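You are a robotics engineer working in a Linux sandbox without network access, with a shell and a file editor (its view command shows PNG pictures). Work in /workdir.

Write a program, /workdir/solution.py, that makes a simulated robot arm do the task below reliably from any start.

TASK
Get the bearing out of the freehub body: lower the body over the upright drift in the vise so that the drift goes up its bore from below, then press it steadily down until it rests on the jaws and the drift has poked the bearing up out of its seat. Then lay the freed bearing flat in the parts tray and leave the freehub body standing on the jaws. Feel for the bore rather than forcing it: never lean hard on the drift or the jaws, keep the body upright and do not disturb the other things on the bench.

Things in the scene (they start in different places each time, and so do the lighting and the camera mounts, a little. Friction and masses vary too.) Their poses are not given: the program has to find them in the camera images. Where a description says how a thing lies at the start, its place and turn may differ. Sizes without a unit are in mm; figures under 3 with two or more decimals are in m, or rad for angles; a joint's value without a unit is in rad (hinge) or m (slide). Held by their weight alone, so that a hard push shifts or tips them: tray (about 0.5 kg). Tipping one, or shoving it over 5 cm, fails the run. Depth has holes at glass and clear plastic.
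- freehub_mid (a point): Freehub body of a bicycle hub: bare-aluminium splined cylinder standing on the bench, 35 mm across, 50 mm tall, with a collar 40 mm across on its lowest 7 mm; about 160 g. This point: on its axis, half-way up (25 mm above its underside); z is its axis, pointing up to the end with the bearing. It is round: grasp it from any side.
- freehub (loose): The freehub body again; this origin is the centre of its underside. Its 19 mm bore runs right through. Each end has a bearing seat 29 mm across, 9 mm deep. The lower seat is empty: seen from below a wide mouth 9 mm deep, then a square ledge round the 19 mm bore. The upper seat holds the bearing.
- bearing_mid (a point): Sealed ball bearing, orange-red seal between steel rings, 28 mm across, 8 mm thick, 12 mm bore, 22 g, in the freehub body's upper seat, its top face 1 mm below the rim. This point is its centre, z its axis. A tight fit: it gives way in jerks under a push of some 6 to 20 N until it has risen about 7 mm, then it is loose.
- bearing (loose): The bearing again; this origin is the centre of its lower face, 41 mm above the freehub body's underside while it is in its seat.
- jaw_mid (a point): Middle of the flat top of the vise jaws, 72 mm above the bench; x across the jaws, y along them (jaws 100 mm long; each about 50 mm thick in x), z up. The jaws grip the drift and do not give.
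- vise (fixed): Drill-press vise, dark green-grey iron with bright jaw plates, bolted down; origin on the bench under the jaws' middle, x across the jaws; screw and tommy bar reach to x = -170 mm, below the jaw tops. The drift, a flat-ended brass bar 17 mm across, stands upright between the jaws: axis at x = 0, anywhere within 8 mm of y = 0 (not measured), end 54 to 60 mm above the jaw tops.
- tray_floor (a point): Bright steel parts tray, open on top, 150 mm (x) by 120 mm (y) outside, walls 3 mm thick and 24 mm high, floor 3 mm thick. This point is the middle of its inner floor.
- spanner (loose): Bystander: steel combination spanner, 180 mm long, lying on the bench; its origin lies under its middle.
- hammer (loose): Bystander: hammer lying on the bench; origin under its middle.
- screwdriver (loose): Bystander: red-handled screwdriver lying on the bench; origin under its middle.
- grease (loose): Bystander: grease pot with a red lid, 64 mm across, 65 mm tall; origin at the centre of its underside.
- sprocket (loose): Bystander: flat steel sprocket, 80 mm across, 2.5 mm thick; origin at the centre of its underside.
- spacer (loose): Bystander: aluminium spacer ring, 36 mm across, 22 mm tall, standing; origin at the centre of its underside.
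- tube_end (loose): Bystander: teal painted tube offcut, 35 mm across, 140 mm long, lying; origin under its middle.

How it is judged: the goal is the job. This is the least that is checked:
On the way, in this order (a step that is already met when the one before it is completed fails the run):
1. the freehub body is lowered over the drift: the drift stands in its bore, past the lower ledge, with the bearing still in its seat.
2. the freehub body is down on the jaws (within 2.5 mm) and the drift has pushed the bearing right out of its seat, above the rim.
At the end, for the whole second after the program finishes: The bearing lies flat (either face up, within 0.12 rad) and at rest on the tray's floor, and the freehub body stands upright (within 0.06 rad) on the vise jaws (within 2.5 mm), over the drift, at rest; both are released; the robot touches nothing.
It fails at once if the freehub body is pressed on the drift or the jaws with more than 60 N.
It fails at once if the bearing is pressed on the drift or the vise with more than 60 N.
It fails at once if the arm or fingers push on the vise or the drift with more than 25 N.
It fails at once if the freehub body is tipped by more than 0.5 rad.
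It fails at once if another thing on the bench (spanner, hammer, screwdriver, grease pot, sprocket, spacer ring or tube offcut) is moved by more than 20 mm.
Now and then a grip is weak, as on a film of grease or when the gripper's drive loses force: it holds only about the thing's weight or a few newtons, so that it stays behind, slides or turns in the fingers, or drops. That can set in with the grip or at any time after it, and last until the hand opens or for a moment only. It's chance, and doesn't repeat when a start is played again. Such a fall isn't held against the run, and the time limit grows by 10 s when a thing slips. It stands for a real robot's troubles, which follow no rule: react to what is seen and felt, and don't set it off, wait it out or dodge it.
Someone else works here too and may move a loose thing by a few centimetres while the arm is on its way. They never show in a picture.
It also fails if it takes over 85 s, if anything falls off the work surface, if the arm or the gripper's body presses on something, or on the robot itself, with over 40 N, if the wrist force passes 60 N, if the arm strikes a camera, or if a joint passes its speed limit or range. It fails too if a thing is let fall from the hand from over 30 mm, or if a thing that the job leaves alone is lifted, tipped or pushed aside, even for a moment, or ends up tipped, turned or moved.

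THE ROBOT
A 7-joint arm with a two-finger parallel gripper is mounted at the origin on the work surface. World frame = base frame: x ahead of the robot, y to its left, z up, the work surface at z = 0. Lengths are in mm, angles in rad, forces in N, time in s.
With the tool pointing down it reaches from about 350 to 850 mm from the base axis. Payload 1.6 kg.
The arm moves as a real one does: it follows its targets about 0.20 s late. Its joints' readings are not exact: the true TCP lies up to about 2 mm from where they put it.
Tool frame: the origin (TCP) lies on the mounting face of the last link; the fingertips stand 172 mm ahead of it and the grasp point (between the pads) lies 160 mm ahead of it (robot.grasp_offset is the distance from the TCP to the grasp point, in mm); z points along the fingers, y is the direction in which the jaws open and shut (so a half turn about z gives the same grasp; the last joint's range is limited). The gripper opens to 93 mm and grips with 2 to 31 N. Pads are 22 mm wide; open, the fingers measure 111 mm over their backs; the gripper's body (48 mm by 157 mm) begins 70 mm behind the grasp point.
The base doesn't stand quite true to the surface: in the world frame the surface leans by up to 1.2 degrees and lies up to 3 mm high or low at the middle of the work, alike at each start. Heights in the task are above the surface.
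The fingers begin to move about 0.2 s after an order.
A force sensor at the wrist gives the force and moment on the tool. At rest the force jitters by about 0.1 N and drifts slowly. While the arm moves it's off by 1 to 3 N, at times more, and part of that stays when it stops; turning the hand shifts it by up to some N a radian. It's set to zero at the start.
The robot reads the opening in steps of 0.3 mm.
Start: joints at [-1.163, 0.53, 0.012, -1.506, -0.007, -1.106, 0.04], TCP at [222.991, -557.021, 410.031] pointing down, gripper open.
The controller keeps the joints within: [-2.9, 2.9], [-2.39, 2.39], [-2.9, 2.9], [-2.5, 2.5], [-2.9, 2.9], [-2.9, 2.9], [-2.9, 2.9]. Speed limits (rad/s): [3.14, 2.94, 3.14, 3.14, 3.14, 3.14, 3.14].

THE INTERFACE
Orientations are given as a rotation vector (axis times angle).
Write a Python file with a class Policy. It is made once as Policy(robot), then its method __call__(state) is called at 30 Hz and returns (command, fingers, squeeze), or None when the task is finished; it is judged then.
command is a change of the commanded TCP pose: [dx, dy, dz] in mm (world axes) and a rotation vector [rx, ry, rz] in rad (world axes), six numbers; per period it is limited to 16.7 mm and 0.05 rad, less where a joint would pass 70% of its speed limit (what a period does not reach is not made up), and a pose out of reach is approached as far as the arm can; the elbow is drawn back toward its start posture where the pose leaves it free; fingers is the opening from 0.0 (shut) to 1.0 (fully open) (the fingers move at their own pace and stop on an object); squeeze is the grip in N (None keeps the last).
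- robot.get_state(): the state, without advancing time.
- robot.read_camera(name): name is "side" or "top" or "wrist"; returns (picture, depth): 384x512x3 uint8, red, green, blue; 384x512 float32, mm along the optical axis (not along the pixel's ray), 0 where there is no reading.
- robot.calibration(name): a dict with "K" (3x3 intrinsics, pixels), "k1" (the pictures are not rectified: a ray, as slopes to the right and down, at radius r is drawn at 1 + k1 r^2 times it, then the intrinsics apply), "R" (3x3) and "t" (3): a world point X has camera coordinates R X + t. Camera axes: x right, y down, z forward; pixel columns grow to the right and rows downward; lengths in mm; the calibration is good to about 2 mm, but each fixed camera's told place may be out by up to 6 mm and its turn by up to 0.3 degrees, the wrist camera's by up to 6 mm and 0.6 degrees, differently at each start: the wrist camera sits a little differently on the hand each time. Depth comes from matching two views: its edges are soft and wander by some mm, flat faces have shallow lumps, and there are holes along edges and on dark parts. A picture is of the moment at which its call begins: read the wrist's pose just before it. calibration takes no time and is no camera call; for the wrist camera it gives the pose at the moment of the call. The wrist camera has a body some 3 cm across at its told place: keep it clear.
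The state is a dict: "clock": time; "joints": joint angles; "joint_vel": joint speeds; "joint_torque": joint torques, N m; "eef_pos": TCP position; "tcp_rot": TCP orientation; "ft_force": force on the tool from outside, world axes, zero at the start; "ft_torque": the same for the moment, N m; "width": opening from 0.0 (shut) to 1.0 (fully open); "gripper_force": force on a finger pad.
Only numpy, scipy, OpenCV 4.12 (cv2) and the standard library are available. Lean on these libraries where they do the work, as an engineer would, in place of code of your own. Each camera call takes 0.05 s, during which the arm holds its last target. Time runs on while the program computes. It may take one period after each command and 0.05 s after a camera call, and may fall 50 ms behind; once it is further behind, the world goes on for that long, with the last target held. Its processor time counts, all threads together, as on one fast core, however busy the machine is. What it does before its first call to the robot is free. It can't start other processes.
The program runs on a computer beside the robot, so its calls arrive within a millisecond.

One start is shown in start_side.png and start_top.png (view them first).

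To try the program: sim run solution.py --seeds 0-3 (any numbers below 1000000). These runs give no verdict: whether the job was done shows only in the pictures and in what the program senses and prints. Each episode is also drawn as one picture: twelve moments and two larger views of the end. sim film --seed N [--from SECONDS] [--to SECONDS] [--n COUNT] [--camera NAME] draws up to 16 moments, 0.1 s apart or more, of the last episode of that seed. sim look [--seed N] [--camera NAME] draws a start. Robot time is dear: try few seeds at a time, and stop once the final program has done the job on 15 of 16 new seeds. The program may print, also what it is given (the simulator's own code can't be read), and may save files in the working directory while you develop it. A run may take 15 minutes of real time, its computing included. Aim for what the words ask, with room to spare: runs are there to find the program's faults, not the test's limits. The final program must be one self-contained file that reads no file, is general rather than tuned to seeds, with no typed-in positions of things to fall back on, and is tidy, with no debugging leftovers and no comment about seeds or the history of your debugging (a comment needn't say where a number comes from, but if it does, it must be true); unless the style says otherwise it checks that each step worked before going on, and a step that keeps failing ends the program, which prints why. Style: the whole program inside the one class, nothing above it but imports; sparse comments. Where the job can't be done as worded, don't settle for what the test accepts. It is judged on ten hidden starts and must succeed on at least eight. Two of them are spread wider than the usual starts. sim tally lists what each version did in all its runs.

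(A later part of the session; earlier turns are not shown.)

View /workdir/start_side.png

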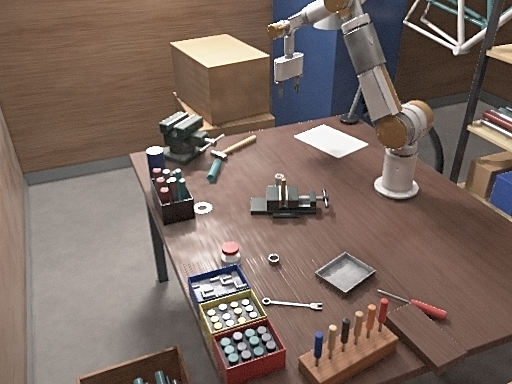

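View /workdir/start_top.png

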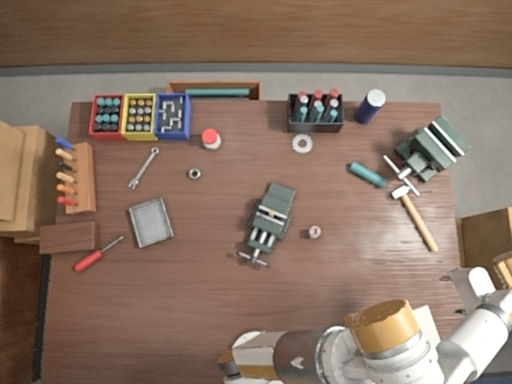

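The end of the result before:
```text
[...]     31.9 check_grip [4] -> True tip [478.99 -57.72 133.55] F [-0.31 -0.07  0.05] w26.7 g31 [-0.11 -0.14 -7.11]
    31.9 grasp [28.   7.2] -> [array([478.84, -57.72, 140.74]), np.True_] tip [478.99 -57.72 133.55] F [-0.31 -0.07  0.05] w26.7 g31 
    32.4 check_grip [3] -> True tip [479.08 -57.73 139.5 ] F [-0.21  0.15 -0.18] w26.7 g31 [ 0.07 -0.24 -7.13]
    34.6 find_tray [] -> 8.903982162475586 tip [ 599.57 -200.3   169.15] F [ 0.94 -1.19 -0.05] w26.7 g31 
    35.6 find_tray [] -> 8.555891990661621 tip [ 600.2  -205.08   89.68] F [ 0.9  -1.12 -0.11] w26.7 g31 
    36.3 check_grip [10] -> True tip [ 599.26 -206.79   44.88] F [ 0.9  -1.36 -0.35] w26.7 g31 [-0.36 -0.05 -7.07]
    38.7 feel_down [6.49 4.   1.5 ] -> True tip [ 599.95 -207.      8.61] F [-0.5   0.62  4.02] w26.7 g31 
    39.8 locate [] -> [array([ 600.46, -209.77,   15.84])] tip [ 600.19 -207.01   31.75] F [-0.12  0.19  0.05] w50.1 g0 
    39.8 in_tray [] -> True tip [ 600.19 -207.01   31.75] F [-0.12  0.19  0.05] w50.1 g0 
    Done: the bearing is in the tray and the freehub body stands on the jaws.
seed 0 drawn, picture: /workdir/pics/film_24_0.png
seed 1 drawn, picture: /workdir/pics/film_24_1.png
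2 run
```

View /workdir/pics/film_24_0.png

```bash
cd /workdir; ls logs | head -60; cat > l.py <<'E'
import numpy as np,sys
np.set_printoptions(precision=1,suppress=True,linewidth=200,threshold=99999)
L=np.load(f'logs/{sys.argv[1]}.npy');print(L[(L[:,0]>float(sys.argv[2]))&(L[:,0]<float(sys.argv[3]))][::int(sys.argv[4])])
E
python3 l.py 627_-6_279 20 28 3
```

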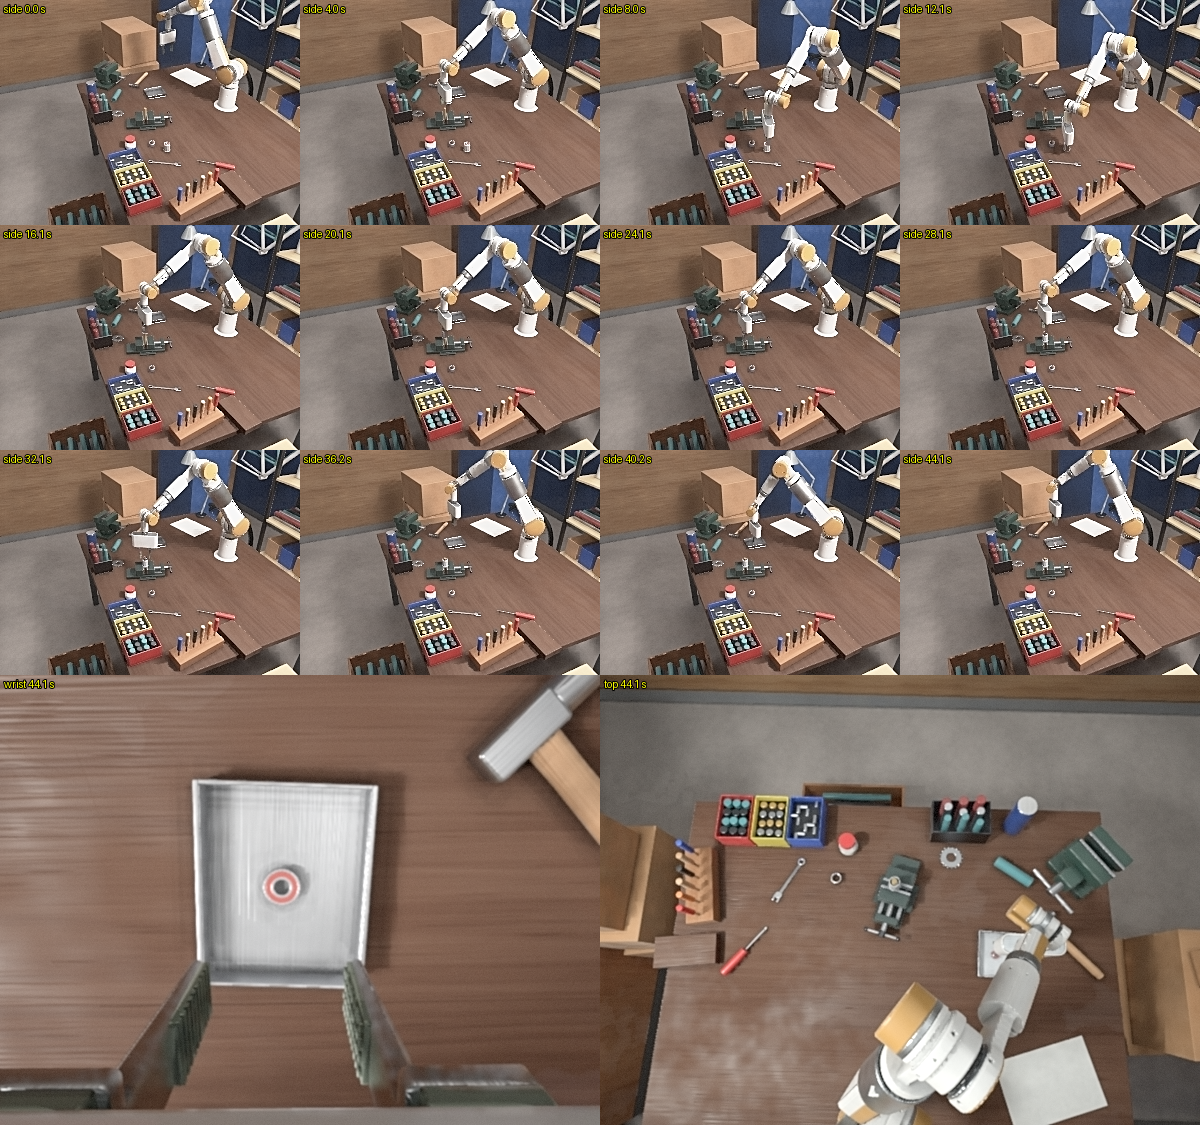

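```text
477_-48_227.npy
477_-48_227_002.9.pkl
477_-48_227_003.9.pkl
477_-48_227_006.1.pkl
477_-48_227_007.2.pkl
477_-48_227_008.4.pkl
477_-48_227_010.8.pkl
477_-48_227_011.4.pkl
477_-48_227_014.2.pkl
477_-48_227_014.9.pkl
477_-48_227_026.9.pkl
477_-48_227_029.2.pkl
477_-48_227_029.8.pkl
477_-48_227_031.9.pkl
477_-48_227_032.4.pkl
477_-48_227_034.6.pkl
477_-48_227_035.6.pkl
477_-48_227_036.3.pkl
477_-48_227_039.8.pkl
627_-6_279.npy
627_-6_279_003.4.pkl
627_-6_279_004.4.pkl
627_-6_279_006.6.pkl
627_-6_279_008.1.pkl
627_-6_279_009.3.pkl
627_-6_279_011.6.pkl
627_-6_279_012.2.pkl
627_-6_279_014.9.pkl
627_-6_279_015.5.pkl
627_-6_279_028.1.pkl
627_-6_279_030.5.pkl
627_-6_279_031.2.pkl
627_-6_279_033.2.pkl
627_-6_279_033.7.pkl
627_-6_279_036.6.pkl
627_-6_279_037.7.pkl
627_-6_279_038.4.pkl
627_-6_279_041.9.pkl
[[  20.   625.2    2.2  107.1  625.2    2.2  110.2   -2.5   -0.8   -2.2  -20.5   76.8   23.9   35.    31. ]
 [  20.1  625.2    2.2  105.7  625.2    2.2  108.8   -2.4   -0.9   -2.2  -17.6   72.1   29.    35.    31. ]
 [  20.2  625.2    2.2  104.3  625.2    2.2  107.3   -2.6   -0.8   -2.4  -15.    69.7   28.9   35.    31. ]
 [  20.3  625.2    2.2  102.9  625.2    2.2  105.9   -2.2   -0.8   -2.4  -25.    74.5   17.    35.    31. ]
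 [  20.4  625.2    2.2  101.5  625.2    2.2  104.5   -2.3   -1.    -2.5  -25.2   63.2   22.8   35.    31. ]
 [  20.5  625.2    2.2  100.1  625.2    2.2  103.2   -2.2   -1.1   -2.3  -29.1   56.2   16.8   35.    31. ]
 [  20.6  625.2    2.2   99.7  625.2    2.2  101.8   -2.2   -0.8   -2.6  -30.8   66.7   12.5   35.    31. ]
 [  20.7  625.2    2.2   99.3  625.2    2.2  100.6   -2.4   -0.7   -2.6  -23.8   62.9   19.1   35.    31. ]
 [  20.8  625.2    2.2   98.9  625.2    2.2   99.9   -2.4   -1.    -2.3  -27.8   77.3   18.9   35.    31. ]
 [  20.9  625.2    2.2   98.5  625.2    2.2   99.5   -2.4   -0.8   -2.5  -26.5   65.6   22.    35.    31. ]
 [  21.   625.2    2.2   98.1  625.3    2.2   99.1   -2.4   -0.7   -2.3  -28.4   70.2   19.7   35.    31. ]
 [  21.1  625.2    2.2   97.7  625.2    2.2   98.7   -2.4   -0.9   -2.3  -12.8   77.9   24.7   35.    31. ]
 [  21.2  625.2    2.2   97.3  625.2    2.2   98.2   -2.1   -1.    -2.3  -17.7   70.5   13.4   35.    31. ]
 [  21.3  625.2    2.2   96.9  625.3    2.2   97.8   -2.2   -0.9   -2.4  -14.6   62.7   17.7   35.    31. ]
 [  21.4  625.2    2.2   96.5  625.3    2.2   97.5   -2.7   -0.4    0.9   14.   133.6   18.4   35.    31. ]
 [  21.5  625.2    2.2   96.1  625.4    2.1   97.5   -3.1   -0.3    1.8   10.3  194.5   17.2   35.    31. ]
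 [  21.6  625.2    2.2   95.7  625.5    2.1   97.4   -3.7   -0.3    5.5   53.6  294.    13.6   35.    31. ]
 [  21.7  625.2    2.2   95.3  625.6    2.1   97.3   -4.1   -0.1    8.4   75.7  375.1   19.5   35.    31. ]
 [  21.8  625.2    2.2   94.9  625.9    2.1   97.    -2.4   -0.9    1.4  -15.2  134.3   21.7   35.    31. ]
 [  21.9  625.2    2.2   94.5  625.9    2.1   96.    -2.    -1.1    2.4 -115.1   -2.4   22.4   35.    31. ]
 [  22.   625.2    2.2   94.1  625.7    2.    95.2   -1.8   -1.     1.5  -76.3   -4.3   22.2   35.    31. ]
 [  22.1  625.2    2.2   93.7  625.6    2.1   94.6   -2.1   -0.8    3.3   -9.3   10.8   20.6   35.    31. ]
 [  22.2  625.2    2.2   93.3  625.6    2.1   94.5   -2.    -0.8    2.9  -69.4   -5.4   35.    35.    31. ]
 [  22.3  625.2    2.2   92.9  625.7    2.    94.4   -2.5   -0.6    6.   -38.8   54.2   16.    35.    31. ]
 [  22.4  625.2    2.2   92.5  625.6    2.1   93.8   -1.6   -0.9    4.8  -89.2  -52.9   28.8   35.    31. ]
 [  22.5  625.2    2.2   92.1  625.4    2.1   93.1   -1.8   -0.8    5.6  -10.1  -20.7   16.3   35.    31. ]
 [  22.6  625.2    2.2   91.7  625.4    2.1   92.9   -1.9   -1.     4.1  -43.8  -21.6   22.4   35.    31. ]
 [  22.7  625.2    2.2   91.3  625.3    2.2   92.3   -1.6   -1.1    3.6  -52.3  -89.6   30.5   35.    31. ]
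 [  22.8  625.2    2.2   90.9  624.     2.4   90.8   -2.5   -0.2   -2.5  -10.6  106.6   23.5   35.    31. ]
 [  22.9  625.2    2.2   90.5  623.8    2.4   90.    -2.3   -0.5   -1.9  -24.1   66.1    9.6   35.    31. ]
 [  23.   625.2    2.2   90.1  624.1    2.4   89.9   -2.4   -0.7   -2.   -25.2   57.3   25.4   35.    31. ]
 [  23.1  625.2    2.2   89.7  624.3    2.3   90.    -2.5   -0.8   -1.8  -15.7   65.4   17.7   35.    31. ]
 [  23.2  625.2    2.2   89.3  624.5    2.3   89.8   -2.6   -0.5   -2.   -13.9   76.5   13.3   35.    31. ]
 [  23.3  625.2    2.2   88.9  624.6    2.3   89.5   -2.6   -0.7   -2.1  -13.1   73.4   13.2   35.    31. ]
 [  23.4  625.2    2.2   88.5  624.9    2.2   89.2   -2.3   -0.8   -2.   -23.    80.1   19.5   35.    31. ]
 [  23.5  625.2    2.2   88.1  625.     2.2   88.9   -2.5   -0.6   -2.   -13.3   71.3   22.9   35.    31. ]
 [  23.6  625.2    2.2   87.7  625.1    2.1   88.6   -2.3   -0.9   -2.2  -29.4   70.3   15.2   35.    31. ]
 [  23.7  625.2    2.2   87.3  625.3    2.2   88.2   -2.5   -0.9   -2.   -21.2   56.5   21.7   35.    31. ]
 [  23.8  625.2    2.2   86.9  625.4    2.1   87.9   -2.2   -0.8   -1.9  -14.4   73.3   19.3   35.    31. ]
 [  23.9  625.2    2.2   86.5  625.5    2.2   87.6   -2.3   -1.    -2.2  -30.3   67.5   27.1   35.    31. ]
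 [  24.   625.2    2.2   86.1  625.7    2.2   87.2   -2.5   -0.7   -2.2  -20.8   65.8   17.1   35.    31. ]
 [  24.1  625.2    2.2   85.7  625.8    2.2   86.9   -2.2   -0.9   -2.3  -27.9   68.    20.9   35.    31. ]
 [  24.2  625.2    2.2   85.3  625.6    2.2   86.4   -2.1   -0.8   -1.9  -25.5   71.6   23.4   35.    31. ]
 [  24.3  625.2    2.2   84.9  625.4    2.2   85.9   -2.3   -1.    -1.9  -26.2   64.5   21.3   35.    31. ]
 [  24.4  625.2    2.2   84.5  625.3    2.2   85.5   -2.2   -1.    -1.9  -24.9   71.5    9.9   35.    31. ]
 [  24.5  625.2    2.2   84.1  625.3    2.2   85.    -2.4   -1.    -2.   -15.7   67.8   27.7   35.    31. ]
 [  24.6  625.2    2.2   83.7  625.2    2.2   84.6   -2.1   -0.9   -2.   -16.2   57.4   36.2   35.    31. ]
 [  24.7  625.2    2.2   83.3  625.2    2.1   84.2   -2.8   -0.7   -2.1  -15.4   77.1   22.4   35.    31. ]
 [  24.8  625.2    2.2   82.9  625.2    2.2   83.8   -2.4   -0.7   -2.2  -26.6   72.    27.6   35.    31. ]
 [  24.9  625.2    2.2   82.5  625.2    2.2   83.4   -2.6   -0.7   -2.1  -19.5   69.2   20.2   35.    31. ]
 [  25.   625.2    2.2   82.1  625.2    2.2   83.    -2.3   -0.9   -2.2  -13.8   65.2   23.7   35.    31. ]
 [  25.1  625.2    2.2   81.7  625.2    2.2   82.6   -2.5   -0.9   -2.1  -17.5   74.6   18.6   35.    31. ]
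 [  25.2  625.2    2.2   81.3  625.2    2.2   82.2   -2.3   -0.9   -2.2  -37.    67.    15.5   35.    31. ]
 [  25.3  625.2    2.2   80.9  625.2    2.2   81.8   -2.6   -0.7   -2.1  -26.    63.8   19.6   35.    31. ]
 [  25.4  625.2    2.2   80.5  625.2    2.2   81.4   -2.5   -0.8   -2.4  -22.    68.8   30.3   35.    31. ]
 [  25.5  625.2    2.2   80.1  625.2    2.2   81.    -2.3   -0.9   -2.2   -2.2   71.3   15.2   35.    31. ]
 [  25.6  625.2    2.2   79.7  625.2    2.2   80.6   -2.4   -1.    -2.   -10.1   68.2   19.4   35.    31. ]
 [  25.7  625.2    2.2   79.4  625.2    2.2   80.2   -2.6   -0.9   -1.8  -22.9   66.2   24.    35.    31. ]
 [  25.8  625.2    2.2   79.1  625.2    2.2   79.9   -2.6   -0.9   -2.1  -27.    70.2   25.5   35.    31. ]
 [  25.9  625.2    2.2   78.8  625.2    2.2   79.6   -2.4   -1.    -1.8  -23.    79.6   26.4   35.    31. ]
 [  26.   625.2    2.2   78.5  625.2    2.2   79.3   -2.6   -0.8   -1.9  -21.3   65.7   19.1   35.    31. ]
 [  26.1  625.2    2.2   78.2  625.2    2.2   79.1   -2.7   -0.6    0.9   59.8  167.    16.3   35.    31. ]
 [  26.2  625.2    2.2   77.9  625.3    2.1   79.1   -3.1   -0.6    2.6   69.5  254.3    7.6   35.    31. ]
 [  26.3  625.2    2.2   77.7  625.4    2.2   79.1   -4.    -0.5    5.7  131.7  400.6   30.7   35.    31. ]
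 [  26.4  625.2    2.2   77.7  625.5    2.1   79.    -4.1   -0.5    7.6  157.5  476.4   18.4   35.    31. ]
 [  26.5  625.2    2.2   77.7  625.5    2.1   79.    -4.5   -0.2    8.2  179.2  515.7   22.    35.    31. ]
 [  26.6  625.2    2.2   78.1  625.6    2.1   79.    -4.1   -0.7    8.3  153.4  490.    19.6   35.    31. ]
 [  26.7  625.2    2.2   78.4  625.6    2.1   79.    -4.1   -0.4    8.3  170.9  479.4   27.2   35.    31. ]
 [  26.8  625.2    2.2   78.4  625.6    2.1   79.    -4.2   -0.5    8.2  163.9  463.5   30.7   35.    31. ]
 [  26.9  625.2    2.2   78.4  625.6    2.1   78.9   -2.7   -0.9   -0.4  -26.5   67.1   18.1   38.4    0. ]
 [  27.   625.2    2.2   78.4  625.5    2.1   78.5   -2.6   -1.1    0.   -40.4   67.9   15.4   52.5    0. ]
 [  27.1  625.2    2.2   78.4  625.5    2.1   78.4   -2.5   -1.     0.1  -18.3   69.7   17.9   54.7    0. ]
 [  27.2  625.2    2.2   80.5  625.4    2.1   78.4   -2.5   -0.8    0.2  -42.3   70.4   20.5   55.     0. ]
 [  27.3  625.2    2.2   90.5  625.1    2.1   78.4   -2.    -0.7    0.2  -35.1   45.6    9.    55.     0. ]
 [  27.4  625.2    2.2  106.8  623.6    2.    80.2   -2.5   -0.7   -0.5  -27.7   69.2   16.1   55.     0. ]
 [  27.5  625.2    2.2  125.2  623.3    1.9   89.1   -2.1   -0.6   -0.4  -28.4   78.5   23.    55.     0. ]
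 [  27.6  625.2    2.2  141.4  624.5    2.1  105.    -2.5   -1.     0.3  -22.7   70.4   11.6   55.     0. ]
 [  27.7  625.2    2.2  151.5  625.5    2.6  123.2   -2.8   -0.7   -0.1  -20.9   74.4   20.2   55.     0. ]
 [  27.8  625.2    2.2  153.5  626.1    2.9  139.1   -2.4   -0.7    0.5  -14.9   78.3    9.5   55.     0. ]
 [  27.9  625.2    2.2  153.5  626.2    2.8  149.2   -2.4   -1.2    0.5  -23.2   76.2   26.7   55.     0. ]]
```

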